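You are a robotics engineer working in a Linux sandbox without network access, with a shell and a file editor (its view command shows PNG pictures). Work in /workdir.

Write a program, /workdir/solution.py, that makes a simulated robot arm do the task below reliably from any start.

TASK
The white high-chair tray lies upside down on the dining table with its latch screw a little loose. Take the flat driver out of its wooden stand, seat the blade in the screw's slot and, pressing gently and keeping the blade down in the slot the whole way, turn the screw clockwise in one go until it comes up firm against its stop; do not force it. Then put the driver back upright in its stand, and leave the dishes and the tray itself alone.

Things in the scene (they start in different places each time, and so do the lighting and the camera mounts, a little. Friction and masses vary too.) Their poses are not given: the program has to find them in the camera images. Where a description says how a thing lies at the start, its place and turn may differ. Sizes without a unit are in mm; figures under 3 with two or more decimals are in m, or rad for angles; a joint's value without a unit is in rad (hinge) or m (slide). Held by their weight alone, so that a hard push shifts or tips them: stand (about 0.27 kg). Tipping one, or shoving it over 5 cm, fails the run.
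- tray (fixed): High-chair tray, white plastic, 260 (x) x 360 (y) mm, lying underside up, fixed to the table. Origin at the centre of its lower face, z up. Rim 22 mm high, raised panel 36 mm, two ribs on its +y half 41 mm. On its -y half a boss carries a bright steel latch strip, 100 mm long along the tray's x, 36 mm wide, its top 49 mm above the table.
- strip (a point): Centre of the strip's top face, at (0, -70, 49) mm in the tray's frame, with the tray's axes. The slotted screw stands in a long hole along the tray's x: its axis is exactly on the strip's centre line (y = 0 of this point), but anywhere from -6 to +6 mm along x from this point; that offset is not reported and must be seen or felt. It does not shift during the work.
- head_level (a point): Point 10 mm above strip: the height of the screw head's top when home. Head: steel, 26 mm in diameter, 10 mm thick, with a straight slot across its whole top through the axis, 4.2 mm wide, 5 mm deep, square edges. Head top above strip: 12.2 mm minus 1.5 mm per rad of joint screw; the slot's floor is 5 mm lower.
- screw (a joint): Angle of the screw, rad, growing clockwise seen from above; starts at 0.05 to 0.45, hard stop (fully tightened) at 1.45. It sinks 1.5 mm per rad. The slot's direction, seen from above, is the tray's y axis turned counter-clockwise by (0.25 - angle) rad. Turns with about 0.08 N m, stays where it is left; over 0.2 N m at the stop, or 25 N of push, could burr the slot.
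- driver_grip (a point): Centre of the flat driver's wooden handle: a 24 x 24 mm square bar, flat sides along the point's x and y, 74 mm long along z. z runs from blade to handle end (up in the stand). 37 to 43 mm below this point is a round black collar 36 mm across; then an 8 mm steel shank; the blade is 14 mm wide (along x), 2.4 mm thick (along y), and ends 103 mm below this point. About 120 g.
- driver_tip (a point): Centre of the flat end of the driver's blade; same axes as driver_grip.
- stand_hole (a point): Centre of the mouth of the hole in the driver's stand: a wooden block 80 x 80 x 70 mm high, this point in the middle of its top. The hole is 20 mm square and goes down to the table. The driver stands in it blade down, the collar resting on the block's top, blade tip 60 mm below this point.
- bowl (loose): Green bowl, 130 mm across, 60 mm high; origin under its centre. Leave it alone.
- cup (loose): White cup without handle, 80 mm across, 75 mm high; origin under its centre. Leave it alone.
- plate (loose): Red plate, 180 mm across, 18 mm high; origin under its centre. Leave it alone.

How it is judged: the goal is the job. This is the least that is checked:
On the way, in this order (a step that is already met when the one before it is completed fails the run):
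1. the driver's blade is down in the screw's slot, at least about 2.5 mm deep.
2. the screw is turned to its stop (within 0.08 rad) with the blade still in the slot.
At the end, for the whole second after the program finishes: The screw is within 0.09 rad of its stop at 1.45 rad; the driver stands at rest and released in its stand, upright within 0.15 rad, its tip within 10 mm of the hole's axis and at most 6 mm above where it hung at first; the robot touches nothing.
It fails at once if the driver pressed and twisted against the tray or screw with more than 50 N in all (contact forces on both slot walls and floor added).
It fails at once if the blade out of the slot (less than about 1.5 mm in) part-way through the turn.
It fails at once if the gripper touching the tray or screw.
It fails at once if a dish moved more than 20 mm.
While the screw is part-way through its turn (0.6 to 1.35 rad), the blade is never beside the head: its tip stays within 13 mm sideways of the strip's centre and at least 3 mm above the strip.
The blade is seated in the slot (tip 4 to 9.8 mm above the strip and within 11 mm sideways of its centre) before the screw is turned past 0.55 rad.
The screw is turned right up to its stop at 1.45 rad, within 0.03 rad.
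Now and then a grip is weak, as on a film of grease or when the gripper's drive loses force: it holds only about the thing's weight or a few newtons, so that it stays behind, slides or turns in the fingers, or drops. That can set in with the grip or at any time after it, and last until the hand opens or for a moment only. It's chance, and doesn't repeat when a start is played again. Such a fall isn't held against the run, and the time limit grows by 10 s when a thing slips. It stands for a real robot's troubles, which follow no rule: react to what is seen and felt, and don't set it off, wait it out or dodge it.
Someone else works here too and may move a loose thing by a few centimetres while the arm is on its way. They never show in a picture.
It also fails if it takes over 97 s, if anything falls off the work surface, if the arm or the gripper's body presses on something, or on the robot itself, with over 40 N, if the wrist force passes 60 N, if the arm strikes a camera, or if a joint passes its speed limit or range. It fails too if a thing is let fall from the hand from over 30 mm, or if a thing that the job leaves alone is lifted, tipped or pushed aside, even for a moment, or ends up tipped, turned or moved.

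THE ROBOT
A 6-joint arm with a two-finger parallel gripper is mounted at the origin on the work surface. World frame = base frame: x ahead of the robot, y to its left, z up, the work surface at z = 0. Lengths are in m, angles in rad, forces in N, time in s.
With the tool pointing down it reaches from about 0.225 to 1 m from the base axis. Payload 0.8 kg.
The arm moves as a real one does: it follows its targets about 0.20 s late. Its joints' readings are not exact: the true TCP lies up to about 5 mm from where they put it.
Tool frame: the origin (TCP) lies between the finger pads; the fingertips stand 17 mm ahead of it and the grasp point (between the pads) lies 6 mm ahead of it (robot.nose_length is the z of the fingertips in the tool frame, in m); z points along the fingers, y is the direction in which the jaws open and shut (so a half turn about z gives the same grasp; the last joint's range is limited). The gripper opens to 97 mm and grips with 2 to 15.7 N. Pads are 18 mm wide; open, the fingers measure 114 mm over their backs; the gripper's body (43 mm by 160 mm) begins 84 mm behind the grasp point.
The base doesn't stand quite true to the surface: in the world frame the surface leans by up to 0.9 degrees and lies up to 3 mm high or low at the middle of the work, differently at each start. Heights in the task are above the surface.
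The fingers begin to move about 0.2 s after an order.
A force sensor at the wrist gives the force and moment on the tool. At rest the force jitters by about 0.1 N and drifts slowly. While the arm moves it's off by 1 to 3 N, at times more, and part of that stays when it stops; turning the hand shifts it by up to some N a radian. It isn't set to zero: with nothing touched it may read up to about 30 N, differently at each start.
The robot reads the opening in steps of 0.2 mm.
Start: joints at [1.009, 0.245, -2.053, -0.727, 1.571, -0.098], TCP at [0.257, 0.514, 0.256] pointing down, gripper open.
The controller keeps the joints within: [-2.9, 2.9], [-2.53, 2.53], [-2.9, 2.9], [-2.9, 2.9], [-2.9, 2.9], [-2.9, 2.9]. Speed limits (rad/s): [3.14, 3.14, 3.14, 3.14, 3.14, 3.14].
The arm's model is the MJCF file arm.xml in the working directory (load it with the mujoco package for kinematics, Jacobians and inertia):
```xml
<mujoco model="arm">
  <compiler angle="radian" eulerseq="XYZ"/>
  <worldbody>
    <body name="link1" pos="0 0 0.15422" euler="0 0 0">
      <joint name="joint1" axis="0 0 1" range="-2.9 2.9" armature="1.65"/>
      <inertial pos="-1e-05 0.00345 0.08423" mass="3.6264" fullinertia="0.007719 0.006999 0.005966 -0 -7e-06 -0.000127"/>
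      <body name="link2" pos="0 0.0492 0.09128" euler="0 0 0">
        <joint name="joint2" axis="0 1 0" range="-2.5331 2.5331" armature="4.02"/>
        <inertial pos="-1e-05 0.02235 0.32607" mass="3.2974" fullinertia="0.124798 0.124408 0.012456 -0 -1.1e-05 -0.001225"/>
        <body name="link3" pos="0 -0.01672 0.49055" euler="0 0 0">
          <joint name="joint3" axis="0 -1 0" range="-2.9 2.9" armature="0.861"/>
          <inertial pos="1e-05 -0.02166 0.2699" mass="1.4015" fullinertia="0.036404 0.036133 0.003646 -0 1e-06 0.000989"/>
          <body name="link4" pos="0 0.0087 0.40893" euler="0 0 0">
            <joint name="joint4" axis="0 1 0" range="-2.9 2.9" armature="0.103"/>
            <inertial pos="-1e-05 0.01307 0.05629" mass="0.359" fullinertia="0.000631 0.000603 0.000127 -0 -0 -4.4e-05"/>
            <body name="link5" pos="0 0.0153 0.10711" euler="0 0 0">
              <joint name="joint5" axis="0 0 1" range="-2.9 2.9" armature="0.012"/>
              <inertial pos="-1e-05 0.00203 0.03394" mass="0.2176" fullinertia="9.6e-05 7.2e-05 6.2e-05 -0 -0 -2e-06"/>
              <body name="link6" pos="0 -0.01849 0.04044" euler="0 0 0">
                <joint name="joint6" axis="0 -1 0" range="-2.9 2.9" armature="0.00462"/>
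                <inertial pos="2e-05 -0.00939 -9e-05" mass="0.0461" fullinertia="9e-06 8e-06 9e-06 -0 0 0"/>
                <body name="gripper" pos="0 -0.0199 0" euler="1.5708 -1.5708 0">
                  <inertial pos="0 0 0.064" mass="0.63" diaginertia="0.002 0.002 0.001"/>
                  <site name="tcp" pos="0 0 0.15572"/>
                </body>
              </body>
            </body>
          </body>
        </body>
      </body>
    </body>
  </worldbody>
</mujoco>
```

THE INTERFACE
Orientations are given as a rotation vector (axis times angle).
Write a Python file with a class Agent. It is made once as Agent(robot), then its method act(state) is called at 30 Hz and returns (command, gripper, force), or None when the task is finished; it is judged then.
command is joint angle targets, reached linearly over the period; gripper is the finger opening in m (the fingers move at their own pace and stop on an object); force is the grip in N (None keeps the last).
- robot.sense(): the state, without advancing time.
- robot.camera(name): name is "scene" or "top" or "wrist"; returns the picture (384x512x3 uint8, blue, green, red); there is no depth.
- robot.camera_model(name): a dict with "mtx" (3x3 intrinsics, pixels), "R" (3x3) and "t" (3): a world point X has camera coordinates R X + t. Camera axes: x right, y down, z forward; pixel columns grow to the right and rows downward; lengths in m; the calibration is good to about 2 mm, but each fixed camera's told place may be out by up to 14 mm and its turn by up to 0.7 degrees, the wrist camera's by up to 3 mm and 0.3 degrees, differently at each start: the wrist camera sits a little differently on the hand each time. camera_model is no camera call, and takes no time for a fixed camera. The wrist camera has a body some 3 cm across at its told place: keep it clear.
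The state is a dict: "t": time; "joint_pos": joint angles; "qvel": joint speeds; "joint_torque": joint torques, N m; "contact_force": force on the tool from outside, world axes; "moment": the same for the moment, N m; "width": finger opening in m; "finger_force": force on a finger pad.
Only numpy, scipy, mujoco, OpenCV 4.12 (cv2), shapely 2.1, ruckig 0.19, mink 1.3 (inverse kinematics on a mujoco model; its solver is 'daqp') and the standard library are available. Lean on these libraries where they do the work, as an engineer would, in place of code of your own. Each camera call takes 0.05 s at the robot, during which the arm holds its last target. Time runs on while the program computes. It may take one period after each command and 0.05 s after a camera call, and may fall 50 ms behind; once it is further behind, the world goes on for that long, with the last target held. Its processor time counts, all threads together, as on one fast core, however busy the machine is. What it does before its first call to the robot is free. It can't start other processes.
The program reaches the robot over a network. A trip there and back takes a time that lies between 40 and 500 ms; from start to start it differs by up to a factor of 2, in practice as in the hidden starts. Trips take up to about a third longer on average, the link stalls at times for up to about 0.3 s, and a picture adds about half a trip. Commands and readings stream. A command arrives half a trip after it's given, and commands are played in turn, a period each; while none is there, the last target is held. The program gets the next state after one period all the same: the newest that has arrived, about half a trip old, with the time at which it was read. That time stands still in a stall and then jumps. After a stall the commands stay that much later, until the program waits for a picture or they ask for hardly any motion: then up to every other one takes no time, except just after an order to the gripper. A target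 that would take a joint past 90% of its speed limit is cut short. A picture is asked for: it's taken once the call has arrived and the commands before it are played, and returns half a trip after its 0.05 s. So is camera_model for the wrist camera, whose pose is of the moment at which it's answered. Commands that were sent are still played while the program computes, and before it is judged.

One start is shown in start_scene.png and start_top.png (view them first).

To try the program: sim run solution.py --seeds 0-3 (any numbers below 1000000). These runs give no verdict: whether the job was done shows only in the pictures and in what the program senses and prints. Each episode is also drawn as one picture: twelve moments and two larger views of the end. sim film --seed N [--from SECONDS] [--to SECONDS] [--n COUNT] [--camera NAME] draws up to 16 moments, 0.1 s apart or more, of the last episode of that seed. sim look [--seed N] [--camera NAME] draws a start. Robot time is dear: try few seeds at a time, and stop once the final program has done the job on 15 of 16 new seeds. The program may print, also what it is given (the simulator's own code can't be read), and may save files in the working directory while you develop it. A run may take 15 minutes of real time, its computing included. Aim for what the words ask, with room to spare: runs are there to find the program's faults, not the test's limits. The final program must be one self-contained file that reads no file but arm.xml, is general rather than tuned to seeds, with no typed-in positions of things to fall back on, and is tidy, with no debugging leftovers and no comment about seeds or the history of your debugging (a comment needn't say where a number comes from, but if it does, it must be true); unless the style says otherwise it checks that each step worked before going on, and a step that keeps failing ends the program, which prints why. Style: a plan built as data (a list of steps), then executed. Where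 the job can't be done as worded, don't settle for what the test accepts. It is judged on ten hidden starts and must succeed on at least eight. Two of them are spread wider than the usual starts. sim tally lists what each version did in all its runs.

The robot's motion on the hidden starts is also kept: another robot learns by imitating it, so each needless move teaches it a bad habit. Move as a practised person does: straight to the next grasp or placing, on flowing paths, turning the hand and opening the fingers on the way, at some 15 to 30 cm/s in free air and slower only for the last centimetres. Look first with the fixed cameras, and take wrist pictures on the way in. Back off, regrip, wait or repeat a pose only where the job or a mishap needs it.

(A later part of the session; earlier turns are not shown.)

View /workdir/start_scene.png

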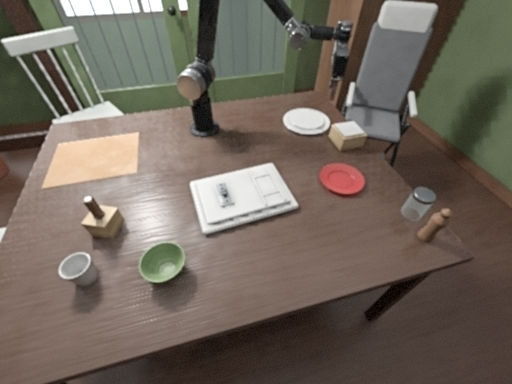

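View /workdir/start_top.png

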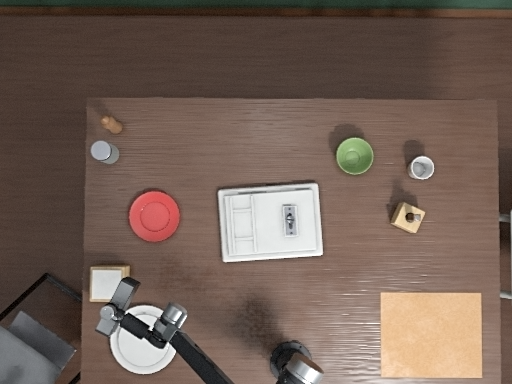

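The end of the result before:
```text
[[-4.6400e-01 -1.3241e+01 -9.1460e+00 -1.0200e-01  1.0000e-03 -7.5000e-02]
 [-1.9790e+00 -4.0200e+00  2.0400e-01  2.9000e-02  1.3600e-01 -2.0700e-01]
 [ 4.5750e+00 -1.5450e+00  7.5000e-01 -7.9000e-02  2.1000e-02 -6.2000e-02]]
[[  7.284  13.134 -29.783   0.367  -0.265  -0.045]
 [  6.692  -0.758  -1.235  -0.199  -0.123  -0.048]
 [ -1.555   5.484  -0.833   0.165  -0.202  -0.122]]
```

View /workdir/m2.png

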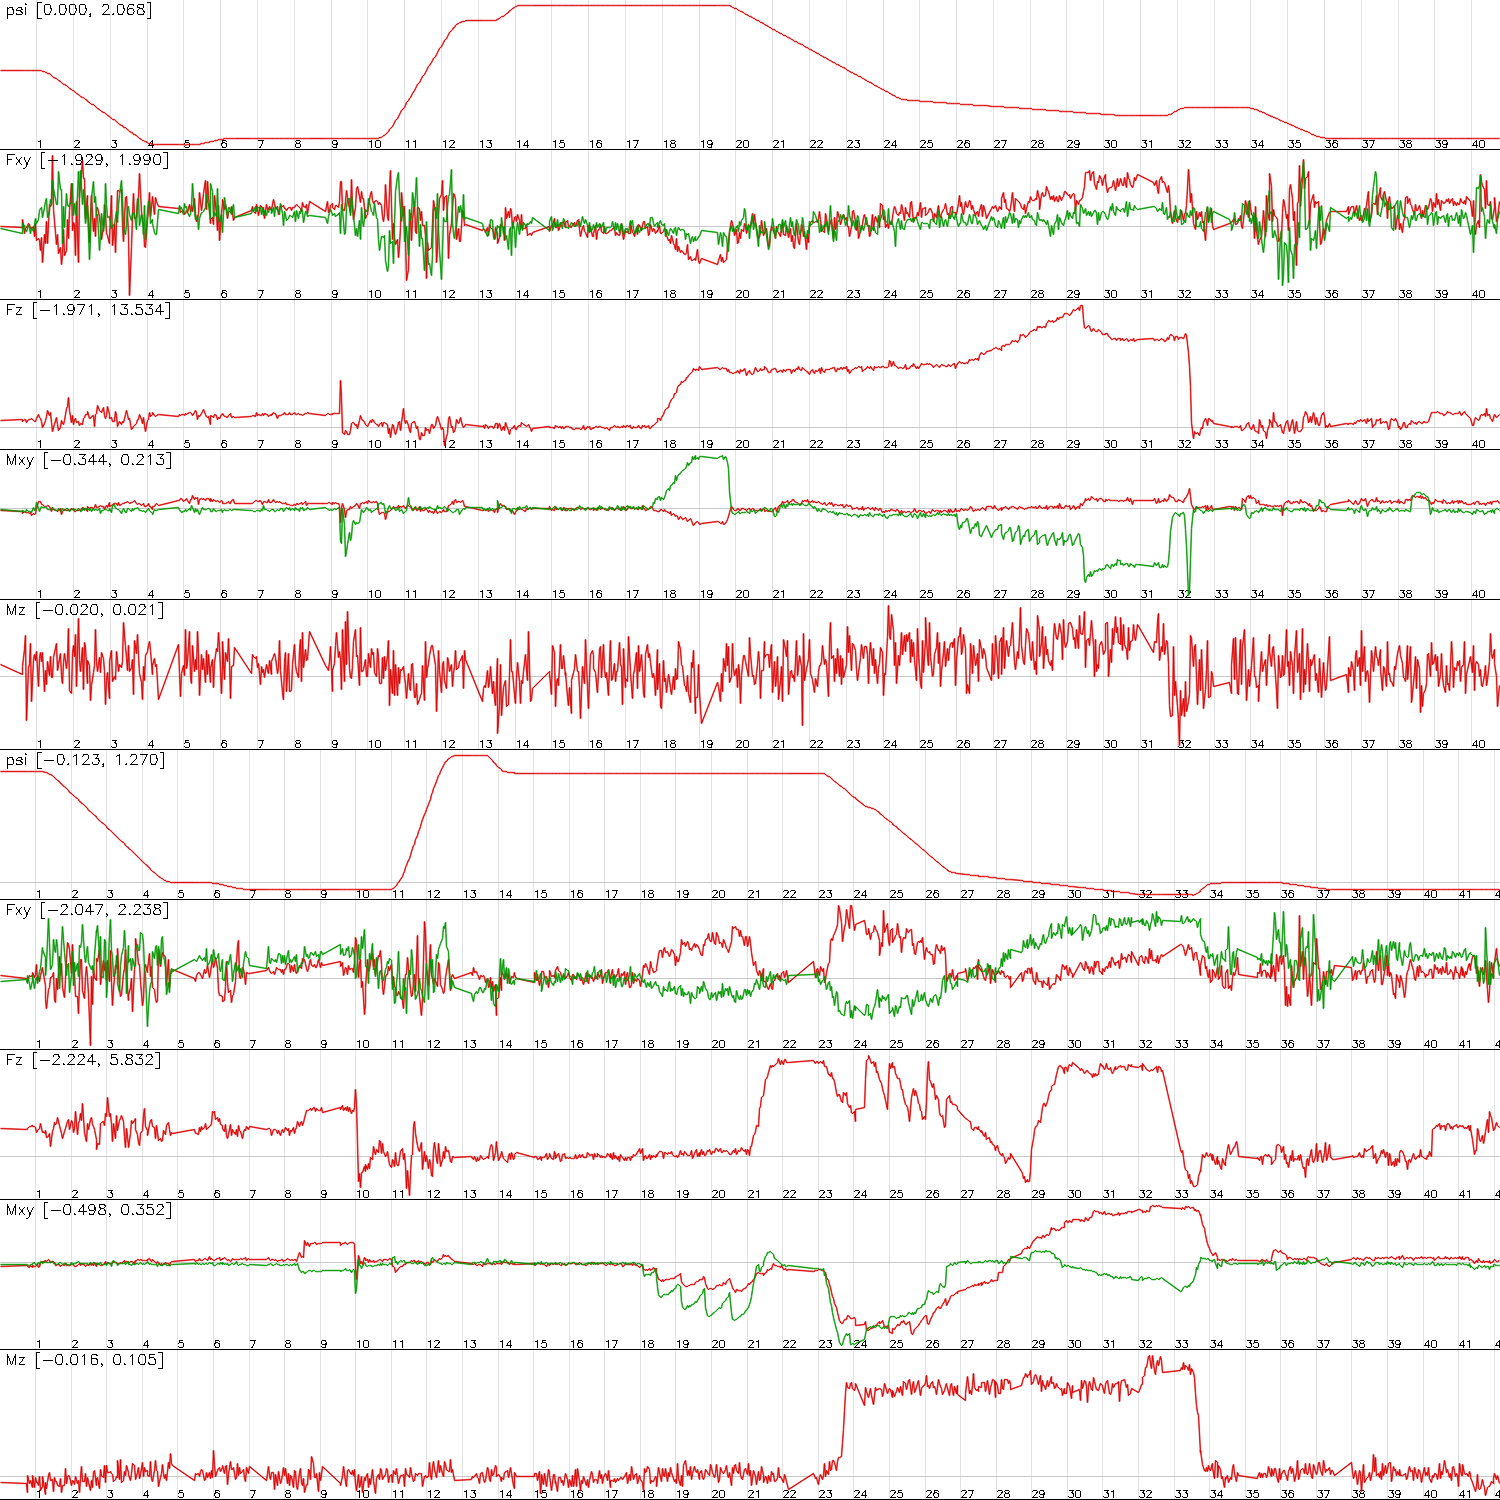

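```bash
cd /workdir; cat > solution.py <<'E'
"""Tighten the tray's latch screw with the flat driver and put the driver back.

The job is PLAN (at the end of the file), a list of steps. A step is a generator that
yields once per control period. A step whose check fails raises Mishap, and the rest
of the plan is replaced by the steps that REMEDIES lists for that kind of mishap.
Units are m, rad, N and s.
"""
from collections import Counter, deque, namedtuple

import cv2
import mink
import mujoco
import numpy as np
import ruckig
from scipy.optimize import least_squares
from scipy.spatial.transform import Rotation

cv2.setNumThreads(1)

DT = 1 / 30
UP = np.array([0.0, 0.0, 1.0])
FLIP = np.diag([1.0, -1.0, -1.0])

# Tray and screw.
TRAY_SIZE, TRAY_RIM = (0.26, 0.36), 0.022
STRIP_Y, STRIP_Z = -0.07, 0.049
HEAD_TOP, SCREW_PITCH, SCREW_STOP = 0.0122, 0.0015, 1.45
SLOT_WIDTH, SLOT_DEPTH, SLOT_SQUARE = 0.0042, 0.005, 0.25
RUNNING_TORQUE = 0.08
BLADE_PLAY = 0.13           # turn of the blade from mid-slot to the slot's walls
WIND_UP = 0.05              # twist of grip and blade under the running torque
# Stand, and heights on the driver above its tip.
STAND_HALF, STAND_HEIGHT = 0.04, 0.07
COLLAR_LOW, COLLAR_HIGH, HANDLE_END, CAP_TOP = 0.060, 0.066, 0.140, 0.142
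COLLAR_RADIUS, HANDLE_HALF, CAP_RADIUS = 0.018, 0.012, 0.010
# Handling.
OPEN, GRIP_FORCE = 0.097, 15.7
FINGER_GAP = 0.004          # between the fingertips and the collar
CARRY_HEIGHT = 0.10         # of the blade's tip: clears dishes, stand and screw
FAST, MODERATE, SLOW = 0.27, 0.16, 0.06
PRESS = 3.5
MAX_TRIES = 4


class Mishap(Exception):
    """A check failed; `kind` selects the remedy."""

    def __init__(self, kind, reason):
        super().__init__(reason)
        self.kind = kind


# ---------------------------------------------------------------- geometry

def rot(vector):
    return Rotation.from_rotvec(vector).as_matrix()


def rotvec(R):
    return Rotation.from_matrix(R).as_rotvec()


def rz(angle):
    c, s = np.cos(angle), np.sin(angle)
    return np.array([[c, -s, 0.0], [s, c, 0.0], [0.0, 0.0, 1.0]])


def wrap(angle, period=2 * np.pi):
    return (angle + period / 2) % period - period / 2


class Pose(namedtuple("Pose", "p R")):
    def __matmul__(self, other):
        return Pose(self.p + self.R @ other.p, self.R @ other.R)

    def inverse(self):
        return Pose(-self.R.T @ self.p, self.R.T)

    def shifted(self, offset):
        return Pose(self.p + offset, self.R)

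    def at_height(self, z):
        return self.shifted((z - self.p[2]) * UP)

    def turned(self, angle, centre):
        """Turned about the vertical through `centre`."""
        return Pose(centre + rz(angle) @ (self.p - centre), rz(angle) @ self.R)

    @property
    def yaw(self):
        return np.arctan2(self.R[1, 0], self.R[0, 0])

    def place(self, edges):
        return np.hstack([edges[:, :3] @ self.R.T + self.p, edges[:, 3:] @ self.R.T])


def upright(p, yaw):
    return Pose(np.array(p, float), rz(yaw))


def pointing_down(p, yaw):
    return Pose(np.array(p, float), rz(yaw) @ FLIP)


# Edge models are rows of (point, tangent). Outlines run counter-clockwise seen from above.

def line(a, b, n):
    a, b = np.array(a, float), np.array(b, float)
    share = (np.arange(n)[:, None] + 0.5) / n
    return np.hstack([a + share * (b - a), np.tile((b - a) / np.linalg.norm(b - a), (n, 1))])


def arc(centre, radius, n, start=0.0, end=2 * np.pi):
    a = start + (np.arange(n) + 0.5) / n * (end - start)
    c, s, zero = np.cos(a), np.sin(a), np.zeros(n)
    return np.hstack([centre + radius * np.column_stack([c, s, zero]), np.column_stack([-s, c, zero])])


def box(half_x, half_y, low, high, eye, n):
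    """The edges of a box that can be seen from `eye`."""
    bounds = np.array([[-half_x, -half_y, low], [half_x, half_y, high]])
    facing = [eye < bounds[0], eye > bounds[1]]
    edges = []
    for i, j, k in ((0, 1, 2), (1, 2, 0), (2, 0, 1)):
        for a, b in ((0, 0), (0, 1), (1, 0), (1, 1)):
            if facing[a][i] or facing[b][j]:
                ends = np.zeros((2, 3))
                ends[:, i], ends[:, j], ends[:, k] = bounds[a, i], bounds[b, j], bounds[:, k]
                edges.append(line(*ends, n + 2)[1:-1])
    return np.vstack(edges)


# ---------------------------------------------------------------- pictures

class View:
    """A picture and the pose of the camera that took it."""

    def __init__(self, image, mtx, camera, free=None):
        self.image, self.mtx, self.camera = image, mtx, camera
        self.free = np.ones(image.shape[:2], np.float32) if free is None else free

    @classmethod
    def of(cls, picture, mtx, camera):
        return cls(cv2.GaussianBlur(picture.astype(np.float32), (0, 0), 0.7), mtx, camera)

    def showing(self, channel):
        return View(cv2.merge([channel.astype(np.float32)] * 3), self.mtx, self.camera, self.free)

    def in_frame(self, frame):
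        return View(self.image, self.mtx, frame.inverse() @ self.camera, self.free)

    def without(self, points):
        """The same view with the convex hull of `points` masked out."""
        hull = cv2.convexHull(self.project(points).round().astype(np.int32))
        return View(self.image, self.mtx, self.camera, cv2.fillConvexPoly(self.free.copy(), hull, 0))

    def project(self, points):
        u = (points - self.camera.p) @ (self.camera.R @ self.mtx.T)
        return u[..., :2] / u[..., 2:]

    def sample(self, pixels, image=None, border=cv2.BORDER_REPLICATE):
        image = self.image if image is None else image
        return cv2.remap(image, pixels.astype(np.float32), None, cv2.INTER_LINEAR, borderMode=border)

    def visible(self, pixels):
        return self.sample(pixels, self.free, cv2.BORDER_CONSTANT) > 0.99

    def plan_view(self, centre, half, step, outside=0.0):
        """The level plane through the pose `centre` as seen from above, and a map from its pixels to points."""
        axes = centre.R[:, :2] * step
        corner = centre.p - half * (centre.R[:, 0] + centre.R[:, 1])
        H = self.mtx @ self.camera.R.T @ np.column_stack([axes, corner - self.camera.p])
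        n = round(2 * half / step) + 1
        image = np.where(self.free[..., None] > 0, self.image, np.float32(outside))
        flat = cv2.warpPerspective(image, H, (n, n), flags=cv2.INTER_LINEAR | cv2.WARP_INVERSE_MAP,
                                   borderValue=(outside,) * 3)
        return flat, lambda pixel: corner + axes @ np.asarray(pixel, float)

    def normals(self, edges):
        pixels = self.project(edges[..., :3])
        along = self.project(edges[..., :3] + 1e-4 * edges[..., 3:]) - pixels
        along /= np.linalg.norm(along, axis=-1, keepdims=True)
        return pixels, np.stack([-along[..., 1], along[..., 0]], axis=-1)

    def contrast(self, candidates, limit=25.0, span=1.0):
        """Mean clipped contrast across the edges of each of several placed models."""
        pixels, normal = self.normals(np.asarray(candidates))
        step = self.sample(pixels + span * normal) - self.sample(pixels - span * normal)
        return np.minimum(np.linalg.norm(step, axis=-1), limit).mean(axis=-1)

    def fit(self, model, guess, spread, reaches, dark_inside=False):
        """Move the parameters of `model` until its edges lie on the picture's.

        `spread` is the prior's width and `reaches` the search distances in pixels, one per round.
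        Returns the parameters and the share of visible edge points matched within a pixel.
        """
        guess, spread = np.array(guess, float), np.array(spread, float)
        x = np.zeros(len(guess))
        for reach in reaches:
            pixels, normal = self.normals(model(guess + x * spread))
            offsets = np.arange(-reach - 1, reach + 1.01, 0.5)
            profile = self.sample(pixels[:, None] + offsets[:, None] * normal[:, None])
            step = profile[:, 2:] - profile[:, :-2]
            slope = np.where(np.reshape(dark_inside, (-1, 1)), np.maximum(step.mean(axis=2), 0),
                             np.sqrt((step ** 2).mean(axis=2)))
            before, here, after, offsets = slope[:, :-2], slope[:, 1:-1], slope[:, 2:], offsets[2:-2]
            peak = (here >= before) & (here > after)
            k = np.argmax(peak * here * np.exp(-0.5 * (offsets / reach) ** 2), axis=1)
            at = np.arange(len(k)), k
            visible = self.visible(pixels[None])[0]
            found = peak[at] & (here[at] > 3) & visible
            bend = np.minimum(before[at] - 2 * here[at] + after[at], -1e-6)
            target = pixels + (offsets[k] + found * 0.25 * (before[at] - after[at]) / bend)[:, None] * normal
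            weight = found * np.minimum(here[at] / 12, 1)

            def miss(y):
                return ((self.project(model(guess + y * spread)[:, :3]) - target) * normal).sum(axis=1)

            x = least_squares(lambda y: np.r_[weight * miss(y), 0.3 * y], x, loss="cauchy",
                              f_scale=max(0.5, reach / 4), max_nfev=6).x
        return guess + x * spread, (found & (abs(miss(x)) < 1)).sum() / max(visible.sum(), 1)


def grid(*axes):
    return np.stack(np.meshgrid(*axes), axis=-1).reshape(-1, len(axes))


def yellowness(view):
    """High on the stand's pale wood, low on the table and on white things."""
    blue, green, red = cv2.split(view.image)
    return view.showing(np.clip(np.minimum(red, green) - blue, 0, 50))


def find_tray(view, area, half):
    """The strip's pose, from the tray's white outline in the top view."""
    step = 0.003
    flat, to_world = view.plan_view(upright([*area, TRAY_RIM], 0), half, step)
    _, saturation, value = cv2.split(cv2.cvtColor(flat.astype(np.uint8), cv2.COLOR_BGR2HSV))
    outlines = []
    for least in (110, 140, 170, 200):
        white = ((saturation < 60) & (value > least)).astype(np.uint8)
        white = cv2.morphologyEx(white, cv2.MORPH_CLOSE, np.ones((3, 3)))
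        for contour in cv2.findContours(white, cv2.RETR_EXTERNAL, cv2.CHAIN_APPROX_SIMPLE)[0]:
            centre, size, degrees = cv2.minAreaRect(contour)
            misfit = abs(np.sort(size) * step - TRAY_SIZE).sum()
            outlines.append((misfit, centre, np.radians(degrees + 90 * (size[0] > size[1]))))
    misfit, centre, yaw = min(outlines, default=(np.inf, None, None))
    if misfit > 0.05:
        return None
    tray = to_world(centre)
    ends = [upright([*tray[:2], STRIP_Z], a) @ upright([0, STRIP_Y, 0], 0) for a in (yaw, yaw + np.pi)]
    patch = grid(np.linspace(-0.04, 0.04, 9), [-0.008, 0, 0.008], [0])
    return min(ends, key=lambda end: view.sample(view.project(patch @ end.R.T + end.p)[None]).mean())


def find_block(view, area, half, step):
    """The best match to the stand's top: a pale square with something else in its middle."""
    flat, to_world = yellowness(view).plan_view(upright([*area, STAND_HEIGHT], 0), half, step, outside=20.0)
    flat = np.ascontiguousarray(flat[..., 0])
    n = int(0.06 / step)
    y, x = np.mgrid[-n:n + 1, -n:n + 1] * step
    middle = np.hypot(x, y) < 0.012
    matches = []
    for yaw in np.radians(np.arange(-45, 45, 7.5)):
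        ring = np.maximum(abs(x * np.cos(yaw) + y * np.sin(yaw)), abs(y * np.cos(yaw) - x * np.sin(yaw)))
        inside, around = (ring > 0.024) & (ring < STAND_HALF), (ring > STAND_HALF) & (ring < 0.054)
        kernel = inside / inside.sum() - 0.8 * around / around.sum() - 0.2 * middle / middle.sum()
        _, score, _, pixel = cv2.minMaxLoc(cv2.filter2D(flat, -1, kernel.astype(np.float32)))
        matches.append((score, pixel, yaw))
    score, pixel, yaw = max(matches)
    return upright(to_world(pixel), yaw) if score > 6 else None


def find_stand(view, near):
    """The pose of the hole's mouth in a wrist view."""
    rough = find_block(view, near[:2], 0.14, 0.0025)
    if rough is None:
        return None
    edges = box(STAND_HALF, STAND_HALF, -STAND_HEIGHT, 0, view.in_frame(rough).camera.p, 16)
    x, matched = view.fit(lambda x: upright(x[:3], x[3]).place(edges), [*rough.p, rough.yaw],
                          [0.005, 0.005, 0.005, 0.1], [8, 5, 3, 1.5])
    return upright(x[:3], x[3]) if matched > 0.45 and abs(x[2] - STAND_HEIGHT) < 0.018 else None


def find_standing_driver(view, stand):
    """The pose of the driver's tip in the stand; its yaw is known only to a quarter turn."""
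    tip = stand.p - COLLAR_LOW * UP
    cap = arc([0, 0, CAP_TOP], CAP_RADIUS, 32)
    warmth = view.showing(view.image[..., 2] - view.image[..., 0])
    places = tip + grid(*[np.arange(-0.009, 0.0091, 0.001)] * 2, [0])
    tip = places[np.argmax(warmth.contrast([upright(p, 0).place(cap) for p in places], 40, 1.5))]
    xy, matched = warmth.fit(lambda x: upright([*x, tip[2]], 0).place(cap), tip[:2], [0.003] * 2, [3, 1.5], True)
    if matched < 0.55:
        return None
    poses = [upright([*xy, tip[2]], yaw) for yaw in np.radians(np.arange(-45, 45, 2))]
    scores = [view.contrast([pose.place(box(HANDLE_HALF, HANDLE_HALF, COLLAR_HIGH, HANDLE_END,
                                            view.in_frame(pose).camera.p, 10))], span=1.5)[0] for pose in poses]
    return poses[np.argmax(scores)]


def find_pads(view, width, nose):
    """How far the blue finger pads appear from their true place; `view` is in the tool's frame."""
    blueness = view.showing(np.clip(view.image[..., 0] - view.image[..., 2], -15, 25))
    edges = np.vstack([part for y in (-width / 2, width / 2) for part in (
        line([-0.009, y, nose - 0.002], [-0.009, y, nose - 0.049], 24),
        line([-0.008, y, nose], [0.008, y, nose], 12))])
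    shifts = grid(*[np.arange(-0.005, 0.0051, 0.001)] * 2, [-0.002])
    rough = shifts[np.argmax(blueness.contrast([upright(s, 0).place(edges) for s in shifts], 40))]
    shift, matched = blueness.fit(lambda x: upright(x, 0).place(edges), rough, [0.003] * 3, [5, 3, 2, 1.5])
    return shift if matched > 0.6 else None


def find_strip(view, rough):
    """The strip's pose in a wrist view, from its two rivets and the ends of its long hole."""
    y, x = np.mgrid[-23:24, -55:56]             # the strip on its boss, in mm
    template = np.where((abs(x) <= 50) & (abs(y) <= 18), 130, 200).astype(np.float32)
    template[(np.hypot(abs(x) - 42, y) <= 4) | (np.hypot(np.maximum(abs(x) - 23, 0), y) <= 6)] = 60
    template[np.hypot(x, y) < 14] = 130
    flat, to_world = view.plan_view(rough, 0.11, 0.001, outside=170.0)
    pixel = cv2.minMaxLoc(cv2.matchTemplate(flat.mean(axis=2), template, cv2.TM_CCOEFF_NORMED))[3]
    edges = np.vstack([arc([0.042, 0, 0], 0.004, 16), arc([-0.042, 0, 0], 0.004, 16),
                       arc([0.023, 0, 0], 0.006, 12, -np.pi / 2, np.pi / 2),
                       arc([-0.023, 0, 0], 0.006, 12, np.pi / 2, 3 * np.pi / 2)])
    x, matched = view.fit(lambda x: upright(x[:3], x[3]).place(edges), [*to_world(np.add(pixel, (55, 23))), rough.yaw],
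                          [0.005, 0.005, 0.008, 0.05], [4, 3, 2, 1.5], True)
    return upright(x[:3], x[3]) if matched > 0.65 else None


def slot_pose(offset, angle):
    """The middle of the slot's mouth in the strip's frame, x along the slot."""
    return upright([offset, 0, HEAD_TOP - SCREW_PITCH * angle], np.pi / 2 + SLOT_SQUARE - angle)


def find_slot(view, strip):
    """The screw's offset along the strip and its angle, from the dark slot in its bright head."""
    view = view.in_frame(strip)
    half = SLOT_WIDTH / 2

    def brightness(options, sides):
        band = np.vstack([line([-0.009, y, 0], [0.009, y, 0], 10) for y in sides])
        points = np.array([slot_pose(*option).place(band)[:, :3] for option in options])
        return np.log(view.sample(view.project(points)).mean(axis=2) + 10).mean(axis=1)

    options = grid(np.arange(-0.007, 0.0071, 0.001), np.arange(0, SCREW_STOP + 0.1, 0.1))
    depth = brightness(options, (-0.005, -0.0035, 0.0035, 0.005)) - brightness(options, (-0.001, 0, 0.001))
    walls = np.vstack([line([-0.01, -half, 0], [0.01, -half, 0], 16), line([0.01, half, 0], [-0.01, half, 0], 16)])
    x, matched = view.fit(lambda x: slot_pose(*x).place(walls), options[np.argmax(depth)], [0.002, 0.1], [2, 1.5], True)
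    return x if matched > 0.75 else None


def held_edges(crosswise):
    """What the wrist camera sees of a held driver: (handle and collar, blade); x points to the camera."""
    h = HANDLE_HALF
    body = np.vstack([arc([0, 0, CAP_TOP], CAP_RADIUS, 20, -2, 2),
                      arc([0, 0, COLLAR_LOW], COLLAR_RADIUS - 0.0002, 20, -1.4, 0.8),
                      line([h, -0.009, COLLAR_HIGH], [h, 0.009, COLLAR_HIGH], 8)])
    x, y = (0.0012, 0.007) if crosswise else (0.007, 0.0012)
    if crosswise:
        blade = [line([x, -y, 0], [x, y, 0], 10), line([x, y, 0], [x, y, 0.010], 3), line([-x, -y, 0.006], [-x, -y, 0], 3)]
    else:
        blade = [line([0, -y, 0], [x, -y, 0], 6), line([x, -y, 0], [x, y, 0], 2), line([x, y, 0], [x, y, 0.013], 6)]
    return body, np.vstack(blade)


def find_held_driver(view, expected):
    """The tip's pose in the tool's frame, and whether the blade lies crosswise to the pads."""
    body, _ = held_edges(False)

    def pose(x):
        return Pose(np.array(x[:3]), rot([0, x[3], 0]) @ FLIP)

    x, matched = view.fit(lambda x: pose(x).place(body), [*expected.p, 0], [0.002, 0.001, 0.0005, 0.005], [5, 3, 2, 1.5])
    print("held", (x * 1e3).round(2), (expected.p * 1e3).round(2), matched)
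    blade = held_edges(False)[1]
    y, m2 = view.fit(lambda y: pose([*y, *x[2:]]).place(blade), x[:2], [0.001, 0.001], [2, 1.5], True)
    print("blade", (y * 1e3).round(2), m2)
    return pose(x), pose([*y, *x[2:]]) if m2 > 0.7 else pose(x)


# ---------------------------------------------------------------- motion

class Kinematics:
    def __init__(self):
        self.model = mujoco.MjModel.from_xml_path("arm.xml")
        self.data = mujoco.MjData(self.model)
        self.configuration = mink.Configuration(self.model)
        self.task = mink.FrameTask("tcp", "site", position_cost=1.0, orientation_cost=0.3)

    def forward(self, q):
        self.data.qpos[:] = q
        mujoco.mj_kinematics(self.model, self.data)
        site = self.data.site("tcp")
        return Pose(site.xpos.copy(), site.xmat.reshape(3, 3).copy())

    def inverse(self, pose, q):
        """The joint angles near `q` that give `pose`, or None."""
        self.configuration.update(q)
        self.task.set_target(mink.SE3.from_rotation_and_translation(mink.SO3.from_matrix(pose.R), pose.p))
        for _ in range(20):
            if abs(self.task.compute_error(self.configuration)).max() < 1e-5:
                return self.configuration.q.copy()
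            velocity = mink.solve_ik(self.configuration, [self.task], 1.0, "daqp", damping=1e-8)
            self.configuration.integrate_inplace(velocity, 1.0)
        return None


Leg = namedtuple("Leg", "pose speed blend", defaults=(FAST, 0.0))


def path(start, legs):
    """Poses, one per period, along jerk-limited legs; each begins `blend` before the last one ends."""
    strokes, origin, tick = [], start, 0
    for leg in legs:
        shift, turn = leg.pose.p - origin.p, rotvec(leg.pose.R @ origin.R.T)
        length = max(np.linalg.norm(shift), 0.2 * np.linalg.norm(turn), 1e-5)
        limits, profile = ruckig.InputParameter(1), ruckig.Trajectory(1)
        limits.target_position, limits.max_velocity = [length], [leg.speed]
        limits.max_acceleration, limits.max_jerk = [0.7], [3.0]
        ruckig.Ruckig(1).calculate(limits, profile)
        times = np.minimum(np.arange(0, profile.duration + DT, DT), profile.duration)
        share = np.array([profile.at_time(t)[0][0] for t in times]) / length
        strokes.append((tick, share, shift, turn))
        tick += int(np.searchsorted(share, 1 - 1e-9 - leg.blend / length))
        origin = leg.pose
    for tick in range(1, max(begin + len(share) for begin, share, _, _ in strokes)):
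        p, R = start
        for begin, share, shift, turn in strokes:
            done = share[min(max(tick - begin, 0), len(share) - 1)]
            p, R = p + done * shift, rot(done * turn) @ R
        yield Pose(p, R)


Reading = namedtuple("Reading", "tool lift twist width grip")


class Agent:
    def __init__(self, robot):
        self.robot, self.kinematics = robot, Kinematics()
        self.state = self.q = self.command = self.mount = self.mtx = None
        self.opening = OPEN
        self.readings = deque(maxlen=30)
        self.free_twists = []       # (yaw, moment about z) read with nothing touched
        self.calibrated = False
        self.stand = self.driver = self.strip = self.slot = self.angle = None
        self.held = None            # pose of the driver's tip in the tool's frame
        self.tight = False
        self.no_load = 0.0
        self.program = self.execute()

    def act(self, state):
        self.state = state
        self.readings.append(Reading(self.kinematics.forward(state["joint_pos"]), state["contact_force"][2],
                                     state["moment"][2], state["width"], state["finger_force"]))
        try:
            next(self.program)
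        except StopIteration:
            return None
        return self.q, self.opening, GRIP_FORCE

    def execute(self):
        self.q = np.array(self.state["joint_pos"])
        self.command = self.tool
        steps, failures = deque(PLAN), Counter()
        while steps:
            step = steps.popleft()
            try:
                yield from step(self)
            except Mishap as mishap:
                failures[step] += 1
                print(f"{self.state['t']:.1f} s, {step.__name__}: {mishap}")
                if failures[step] >= MAX_TRIES or mishap.kind == "fatal":
                    print(f"Giving up: {step.__name__} keeps failing.")
                    return
                if mishap.kind == "again":
                    steps.appendleft(step)
                else:
                    steps = deque(REMEDIES[mishap.kind][self.tight])
        print("The screw is tight and the driver is back in its stand.")

    # ------------------------------------------------------------ senses

    @property
    def tool(self):
        return self.readings[-1].tool

    def recent(self, field, n=3):
        return np.mean([getattr(reading, field) for reading in list(self.readings)[-n:]])

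    def push(self):
        """The upward force on the tool, beyond what was read when `no_load` was set."""
        return self.recent("lift") - self.no_load

    def grip_is_firm(self):
        return self.recent("grip") > 0.6 * GRIP_FORCE and abs(self.recent("width") - 2 * HANDLE_HALF) < 0.0012

    def look(self, tolerance=0.003):
        """A wrist view, taken once the arm is within `tolerance` of its target, and the tool's pose in it."""
        yield from self.settle(tolerance)
        picture = self.robot.camera("wrist")
        tool = self.kinematics.forward(self.robot.sense()["joint_pos"])
        view = View.of(picture, self.mtx, tool @ self.mount)
        return view, tool

    def past_driver(self, view, tool):
        """The view with the held driver and the closed fingers masked out."""
        driver = (tool @ self.held).place(np.vstack([arc([0, 0, z], COLLAR_RADIUS + 0.002, 12)
                                                     for z in (COLLAR_LOW, HANDLE_END)]))[:, :3]
        blade = (tool @ self.held).place(np.vstack([arc([0, 0, z], 0.008, 8) for z in (0, COLLAR_LOW)]))[:, :3]
        fingers = grid([-0.011, 0.011], [-0.022, 0.022], [-0.07, self.robot.nose_length]) @ tool.R.T + tool.p
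        return view.without(driver).without(blade).without(fingers)

    # ------------------------------------------------------------ moves

    def go(self, pose):
        """Command `pose` for one period."""
        q = self.kinematics.inverse(pose, self.q)
        if q is None:
            raise Mishap("fatal", "the pose is out of reach")
        self.q, self.command = q, pose
        yield
        if self.held is not None and self.state["width"] < HANDLE_HALF:
            self.held = None
            raise Mishap("lost", "the driver is no longer in the fingers")

    def glide(self, *legs):
        for pose in path(self.command, legs):
            yield from self.go(pose)
            if self.tool.R[2, 2] < -0.999 and self.tool.p[2] > 0.165:
                self.free_twists.append((self.tool.yaw, self.readings[-1].twist))

    def wait(self, seconds, until=lambda: False):
        for _ in range(round(seconds / DT)):
            if until():
                return True
            yield from self.go(self.command)
        return until()

    def settle(self, tolerance):
        yield from self.wait(2.0, lambda: np.linalg.norm(self.tool.p - self.command.p) < tolerance
                             and np.linalg.norm(rotvec(self.tool.R @ self.command.R.T)) < 10 * tolerance)

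    def feel_down(self, lowest, lead, force):
        """Descend to the height `lowest`, or until `force` is felt (returns True).

        The command never runs more than `lead(height)` ahead of the last reading, which bounds
        the push whatever the link's delay.
        """
        speed = 0.0
        for _ in range(round(12 / DT)):
            if self.push() > force:
                return True
            z = self.command.p[2]
            if z <= lowest + 1e-6:
                break
            room = lead(z) - (self.tool.p[2] - z)
            speed += 0.5 * (max(8 * room, 0) - speed)
            yield from self.go(self.command.at_height(max(z - speed * DT, lowest)))
        return False

    def set_fingers(self, opening):
        """Open to `opening`, or close on the handle if it is 0; wait until that is done."""
        self.opening = opening
        if opening:
            return (yield from self.wait(2.5, lambda: self.state["width"] > min(opening - 0.002, 0.04)))
        return (yield from self.wait(2.0, lambda: self.grip_is_firm() or self.state["width"] < HANDLE_HALF)) \
            and self.grip_is_firm()

    def tool_for(self, tip):
        return tip @ self.held.inverse()

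    def nearest_turn(self, pose, period, centre, spare=0.0):
        """`pose` turned by the multiple of `period` that suits the last joint, leaving it `spare` to turn clockwise."""
        def last_joint(k):
            turn = wrap(pose.yaw + k * period - self.command.yaw)
            swing = np.arctan2(pose.p[1], pose.p[0]) - np.arctan2(self.command.p[1], self.command.p[0])
            q = self.q[5] + swing - turn
            return abs(q + spare / 2) + 10 * (abs(turn) > 3)
        return pose.turned(min(range(round(2 * np.pi / period)), key=last_joint) * period, centre)

    # ------------------------------------------------------------ steps

    def survey(self):
        """Find tray and stand roughly with the top camera."""
        model = self.robot.camera_model("top")
        camera = Pose(np.array(model["t"]), np.array(model["R"])).inverse()
        view = View.of(self.robot.camera("top"), np.array(model["mtx"]), camera)
        model = self.robot.camera_model("wrist")
        self.mtx = np.array(model["mtx"])
        self.mount = (Pose(np.array(model["t"]), np.array(model["R"])) @ self.tool).inverse()
        reach_centre, reach_half = (0.5, 0.0), 0.7
        self.strip = find_tray(view, reach_centre, reach_half)
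        self.stand = find_block(view, reach_centre, reach_half, 0.004)
        yield
        if self.strip is None or self.stand is None:
            raise Mishap("again", "the tray or the stand is not seen from above")

    def locate_driver(self):
        """Bring the open hand over the stand and find the driver in it."""
        self.opening = OPEN
        height = STAND_HEIGHT - COLLAR_LOW + CAP_TOP + self.robot.nose_length + 0.04
        yaw = 0.0 if self.driver is None else self.driver.yaw
        yield from self.glide(Leg(pointing_down([*self.stand.p[:2], height], yaw)))
        view, tool = yield from self.look()
        if not self.calibrated:
            shift = find_pads(view.in_frame(tool), self.state["width"], self.robot.nose_length)
            print("pads", shift)
            if shift is not None:
                self.mount, self.calibrated = self.mount.shifted(-shift * (1, 1, 0)), True
                view.camera = tool @ self.mount
        self.see_driver(view, yaw)

    def see_driver(self, view, yaw):
        stand = find_stand(view, self.stand.p)
        if stand is None:
            raise Mishap("fetch", "the stand is not seen")
        self.stand = stand
        driver = find_standing_driver(view, stand)
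        if driver is None:
            raise Mishap("lost", "the driver is not seen in its stand")
        self.driver = upright(driver.p, yaw + wrap(driver.yaw - yaw, np.pi / 2))
        print("stand", stand.p, stand.yaw, "driver", self.driver.p, self.driver.yaw)

    def grasp_pose(self):
        return pointing_down(self.driver.p + (COLLAR_HIGH + FINGER_GAP + self.robot.nose_length) * UP, self.driver.yaw)

    def grasp_driver(self):
        """Lower the fingers round the handle, make sure that it is still there, and close them."""
        grasp = self.grasp_pose()
        over = grasp.at_height(self.command.p[2] - 0.02)
        yield from self.glide(Leg(over, MODERATE, np.linalg.norm(over.p - self.command.p) * 0.8), Leg(grasp, MODERATE))
        view, _ = yield from self.look(0.002)
        self.see_driver(view, grasp.yaw)
        self.driver = upright(self.driver.p, grasp.yaw)
        if np.linalg.norm(self.grasp_pose().p - grasp.p) > 0.003:
            yield from self.glide(Leg(self.grasp_pose(), SLOW))
        if not (yield from self.set_fingers(0.0)):
            raise Mishap("regrip", "the grip on the handle is not firm")
        tip = self.command.inverse() @ self.driver
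        self.held = Pose(tip.p * (1, 0, 1), FLIP)

    def carry_to_screw(self):
        """Draw the driver out and stop just short of the screw, where it hides nothing."""
        slot = self.strip @ slot_pose(0, SLOT_SQUARE)
        hover = self.nearest_turn(self.tool_for(slot.at_height(CARRY_HEIGHT)), np.pi, slot.p, SCREW_STOP)
        hover = hover.shifted(-0.045 * hover.R[:, 0])
        lifted = self.command.at_height(hover.p[2])
        yield from self.glide(Leg(lifted, MODERATE, 0.02), Leg(hover))

    def locate_slot(self):
        """Find the slot and the blade in one picture."""
        view, tool = yield from self.look(0.0012)
        body, self.held = find_held_driver(view.in_frame(tool), self.held)
        view = self.past_driver(view, tool)
        strip = find_strip(view, self.strip)
        if strip is None:
            raise Mishap("again", "the strip is not seen")
        self.strip = strip
        screw = find_slot(view, strip)
        if screw is None:
            raise Mishap("aim", "the slot is not seen")
        self.slot, self.angle = strip @ slot_pose(*screw), screw[1]
        print("strip", strip.p, strip.yaw, "screw", screw)

    def seat_blade(self):
        """Lower the blade into the slot until it presses lightly on the floor."""
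        mouth = self.nearest_turn(self.tool_for(self.slot), np.pi, self.slot.p, SCREW_STOP)
        above = mouth.shifted(0.012 * UP)
        yield from self.glide(Leg(above, MODERATE, 0.025), Leg(mouth.shifted(0.003 * UP), SLOW))
        view, tool = yield from self.look(0.0005)
        s2 = find_strip(self.past_driver(view, tool), self.strip)
        print("second", None if s2 is None else ((mouth.R.T @ (s2.p - self.strip.p)) * 1e3, s2.yaw - self.strip.yaw))
        yield from self.wait(0.1)
        self.no_load = self.recent("lift", 5)
        floor = mouth.p[2] - SLOT_DEPTH
        touched = yield from self.feel_down(floor - FINGER_GAP - 0.003,
                                            lambda z: 0.002 if z > floor + 0.001 else 0.0012, 2.0)
        depth = mouth.p[2] - self.tool.p[2]
        print("depth", depth, self.state["t"])
        if not touched or depth < 0.6 * SLOT_DEPTH:
            raise Mishap("aim", f"the blade stopped {1e3 * depth:.1f} mm into the slot")

    def turn_screw(self):
        """Turn clockwise, following the screw down, until the torque rises at the stop."""
        yaws, twists = np.array(self.free_twists + [(r.tool.yaw, r.twist) for r in self.readings]).T
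        bias = np.linalg.lstsq(np.column_stack([np.ones_like(yaws), np.cos(yaws), np.sin(yaws)]), twists, rcond=1e-3)[0]

        def torque(n):
            return np.mean([r.twist - bias @ (1, np.cos(r.tool.yaw), np.sin(r.tool.yaw)) for r in list(self.readings)[-n:]])

        start, slack = self.command, BLADE_PLAY + WIND_UP
        to_stop = SCREW_STOP - self.angle + slack
        turn = speed = sunk = 0.0
        running = []
        while True:
            turned = turn - wrap(self.tool.yaw - self.command.yaw)
            if slack + 0.1 < turned < to_stop - 0.1:
                running.append(torque(1))
            if len(running) == 8 and np.mean(running) < 0.4 * RUNNING_TORQUE:
                raise Mishap("aim", "the blade turns without taking the screw along")
            if turned > to_stop - 0.1 and torque(3) > np.median(running[-30:] or RUNNING_TORQUE) + 0.025:
                break
            if turned > to_stop + 0.2:
                raise Mishap("aim", "the stop is not felt")
            speed = min(speed + 1.5 * DT, np.clip(3 * (to_stop - 0.03 - turn), 0.05, 0.6))
            turn += speed * DT
            sunk += DT * (SCREW_PITCH * speed * (turn > slack) * (self.push() < 3 * PRESS) + 0.0004 * np.clip(PRESS - self.push(), 0, 4))
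            yield from self.go(start.turned(-turn, self.slot.p).shifted(-sunk * UP))
        print("stop", turned - to_stop, turn - turned, np.median(running), self.state["t"])
        self.tight = True

    def carry_to_stand(self):
        """Ease the blade off the slot's walls, lift it out and bring it over the stand."""
        eased = self.command.turned(slack_off := 0.12, self.slot.p)
        hover = self.tool_for(upright([*self.stand.p[:2], CARRY_HEIGHT], self.driver.yaw))
        hover = hover.shifted(-0.015 * hover.R[:, 0])
        yield from self.glide(Leg(eased, SLOW, 0.01), Leg(eased.at_height(hover.p[2]), MODERATE, 0.022), Leg(hover))

    def insert_driver(self):
        """Find the hole again, since the stand may have been moved, and lower the driver into it."""
        view, tool = yield from self.look()
        body, _ = find_held_driver(view.in_frame(tool), self.held)
        stand = find_stand(self.past_driver(view, tool), self.stand.p)
        if stand is None:
            raise Mishap("again", "the stand is not seen")
        print("stand", stand.p, stand.yaw)
        self.stand = stand
        mouth = self.tool_for(upright(stand.p, (tool @ self.held).yaw))
        self.no_load = self.recent("lift", 5)
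        yield from self.glide(Leg(mouth.shifted(0.012 * UP), MODERATE, 0.012), Leg(mouth.shifted(0.005 * UP), SLOW))
        if (yield from self.feel_down(mouth.p[2] - 0.012, lambda z: 0.009, 4.0)):
            raise Mishap("stow", "the blade missed the hole")
        yield from self.glide(Leg(mouth.shifted(-(COLLAR_LOW - 0.001) * UP), 0.1))
        yield from self.settle(0.002)

    def release_driver(self):
        """Let go, rise clear of the handle and check that the driver stands in its stand."""
        self.held = None
        yield from self.set_fingers(0.07)
        clear = self.stand.p[2] - COLLAR_LOW + CAP_TOP + self.robot.nose_length + 0.04
        yield from self.glide(Leg(self.command.at_height(clear), MODERATE))
        view, _ = yield from self.look()
        self.see_driver(view, self.driver.yaw)


FETCH = [Agent.locate_driver, Agent.grasp_driver]
TIGHTEN = [Agent.carry_to_screw, Agent.locate_slot, Agent.seat_blade, Agent.turn_screw]
STOW = [Agent.carry_to_stand, Agent.insert_driver, Agent.release_driver]
PLAN = [Agent.survey] + FETCH + TIGHTEN + STOW
REMEDIES = {k: ([], []) for k in ("lost", "fetch", "regrip", "stow")}
REMEDIES["aim"] = (STOW, STOW)
E
cat > dev/harness.py <<'E'

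# ---- development harness
import pickle as _pk, os as _os, time as _time
np.set_printoptions(precision=4,suppress=True,linewidth=170)
class _Rob:
    def __init__(s,r,a): s.r=r;s.a=a;s.nose_length=r.nose_length
    def sense(s): return s.r.sense()
    def camera_model(s,n):
        m=s.r.camera_model(n);s.a._models[n]=m;return m
    def camera(s,n):
        im=s.r.camera(n);a=s.a
        a._pics.append(dict(name=a._step(),cam=n,img=im,st=s.r.sense(),q=a.q.copy(),mount=a.mount and tuple(a.mount),held=a.held and tuple(a.held),stand=a.stand and tuple(a.stand),strip=a.strip and tuple(a.strip)));return im
_Base=Agent
class Agent(_Base):
    def __init__(s,r):
        s._pics=[];s._log=[];s._models={};_Base.__init__(s,_Rob(r,s))
    def _step(s):
        f=s.program.gi_frame
        return f.f_locals['step'].__name__ if f and 'step' in f.f_locals else ''
    def _save(s):
        tag='%d'%abs(s._models['top']['t'][0]*1e6)
        f=f'/workdir/data/{TAG}_{tag}.pkl'
        _pk.dump(dict(log=s._log,pics=s._pics,models=s._models),open(f,'wb'));return f
    def act(s,st):
        try: out=_Base.act(s,st)
        except Exception: print(s._save());raise
        if out is None: print(s._save());return None
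        s._log.append((st,s.q.copy(),s._step(),s.opening))
        if len(s._log)%150==0: s._save()
        return out
E
cat > dev/go.sh <<'E'
#!/bin/bash
# go.sh tag seeds [patch]
cd /workdir; (cat solution.py; echo "TAG='$1'"; cat dev/harness.py; [ -n "$3" ] && cat $3) > run.py; sim run run.py --seeds $2 | grep -v drawn
E
chmod +x dev/go.sh; dev/go.sh a 1-4
```

```text
seed 1: ran (32.98 s, 0.3 s of it while the program computed)
  peaks (forces smoothed over 0.04 s; joint_speed as a share of its limit): {'wrist_N': 10.6, 'joint_speed': 0.24}
  printed:
    pads [-0.0026 -0.0021 -0.0027]
    stand [ 0.4393 -0.2877  0.0715] -0.19691204274574797 driver [ 0.4416 -0.2884  0.0115] 0.15707963267948966
    stand [ 0.4387 -0.2877  0.0708] -0.19331921222984455 driver [ 0.4416 -0.2886  0.0108] 0.01745329251994332
    held [ -4.41  -0.12  91.55 -10.97] [-0.    0.   87.69] 0.9166666666666666
    blade [-5.31 -0.78] 0.7857142857142857
    strip [0.6449 0.1964 0.0457] 0.27597432720649245 screw [-0.002   0.2229]
    second (array([-0.1134,  0.0623, -0.2071]), np.float64(-0.002387965509739687))
    depth 0.00875283676843372 17.2917
    stop 0.02911923622097512 0.024293891625902564 0.06858768919006007 22.225
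    held [ -4.33   0.2   88.76 -28.76] [-5.31 -0.78 91.55] 0.8541666666666666
    blade [-4.11 -0.11] 1.0
    stand [ 0.437  -0.2873  0.0712] -0.19763576950108008
    stand [ 0.4373 -0.2873  0.0723] -0.19504462455156046 driver [ 0.4421 -0.2889  0.0123] 0.05235987755982985
    The screw is tight and the driver is back in its stand.
    /workdir/data/a_127845.pkl
seed 2: ran (30.08 s, 0.23 s of it while the program computed)
  peaks (forces smoothed over 0.04 s; joint_speed as a share of its limit): {'wrist_N': 13.73, 'joint_speed': 0.34}
  printed:
    pads [-0.0035  0.0006 -0.0021]
    stand [ 0.5589 -0.3108  0.0623] 0.5380285505072474 driver [ 0.5595 -0.3123  0.0023] 0.7504915783575616
    stand [ 0.5592 -0.3108  0.0625] 0.5489621711759967 driver [ 0.5598 -0.3121  0.0025] 0.6457718232379019
    held [-0.3   0.54 88.02 -0.54] [ 0.34  0.   86.83] 0.875
    blade [ 0.72 -0.5 ] 0.7857142857142857
    strip [0.5964 0.0022 0.0443] -0.24637669245395524 screw [0.001 0.342]
    second (array([-0.3124, -0.2595,  0.179 ]), np.float64(0.0023172614771776456))
    depth 0.005713128602567036 15.75
    stop 0.027145578791490932 0.022857446037610973 0.08133377262837392 20.4083
    held [-0.16  0.35 88.1   1.96] [ 0.72 -0.5  88.02] 0.8958333333333334
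    blade [ 0.71 -0.37] 0.8571428571428571
    stand [ 0.559  -0.3111  0.0626] 0.543962813156726
    stand [ 0.5593 -0.3108  0.0633] 0.5469227782107147 driver [ 0.5607 -0.3126  0.0033] 0.7853981633974483
    The screw is tight and the driver is back in its stand.
    /workdir/data/a_80702.pkl
seed 3: ran (31.02 s, 0.21 s of it while the program computed)
  peaks (forces smoothed over 0.04 s; joint_speed as a share of its limit): {'wrist_N': 10.69, 'joint_speed': 0.27}
  printed:
    pads [-0.001   0.0003 -0.0047]
    stand [ 0.4461 -0.2843  0.0637] -0.08612531332795219 driver [ 0.4459 -0.2856  0.0037] -0.05235987755982985
    stand [ 0.4464 -0.2843  0.0632] -0.08824964298570931 driver [ 0.446  -0.2857  0.0032] -0.12217304763960313
    held [-0.92  0.57 87.3  -3.13] [ 0.07  0.   87.46] 0.8125
    blade [ 0.17 -0.78] 0.7857142857142857
    10.7 s, locate_slot: the strip is not seen
    held [-0.62  0.51 87.   -1.93] [ 0.17 -0.78 87.3 ] 0.7708333333333334
    blade [ 0.29 -0.75] 0.7857142857142857
    strip [0.4991 0.0949 0.0445] 0.050348678211216975 screw [-0.0052  0.2234]
    second (array([-0.5807,  0.1357,  0.3143]), np.float64(-0.0014275818829731085))
    depth 0.004597173344236233 15.4333
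    stop 0.05224468468350518 0.019548040178702486 0.07733495024555002 20.7417
    held [ 0.21 -0.28 89.52 23.07] [ 0.29 -0.75 87.  ] 0.875
    blade [-0.08 -0.51] 0.7857142857142857
    stand [ 0.4438 -0.284   0.0634] -0.08797661170477407
    stand [ 0.444  -0.2839  0.0639] -0.08495663478324217 driver [ 0.4433 -0.2856  0.0039] -0.12217304763960313
    The screw is tight and the driver is back in its stand.
    /workdir/data/a_86900.pkl
seed 4: ran (29.55 s, 0.19 s of it while the program computed)
  peaks (forces smoothed over 0.04 s; joint_speed as a share of its limit): {'wrist_N': 8.07, 'joint_speed': 0.28}
  printed:
    pads [-0.0008  0.0003 -0.0012]
    stand [ 0.5619 -0.2356  0.07  ] 0.2797868840258918 driver [ 0.5638 -0.2359  0.01  ] 0.5759586531581289
    stand [ 0.562  -0.2359  0.0694] 0.2798417040625201 driver [ 0.564  -0.236   0.0094] 0.4014257279586958
    held [ -3.59   0.56  86.96 -26.88] [ 0.13  0.   87.56] 0.7916666666666666
    blade [-2.55 -0.47] 1.0
    strip [0.5596 0.1513 0.0472] -0.24551270545885334 screw [0.0012 0.2072]
    second (array([-0.1958,  0.5081, -0.503 ]), np.float64(0.0017177507826452165))
    depth 0.0042608285082677555 14.9667
    stop 0.036176892328873445 0.019286309858405737 0.08824686847896111 19.975
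    held [ -2.73   0.01  88.08 -12.04] [-2.55 -0.47 86.96] 0.8333333333333334
    blade [-2.74 -0.64] 1.0
    stand [ 0.5605 -0.2364  0.0696] 0.28182716752148745
    stand [ 0.5608 -0.2361  0.0702] 0.28135665718245295 driver [ 0.5623 -0.2367  0.0102] 0.6108652381980153
    The screw is tight and the driver is back in its stand.
    /workdir/data/a_104781.pkl
4 run
```

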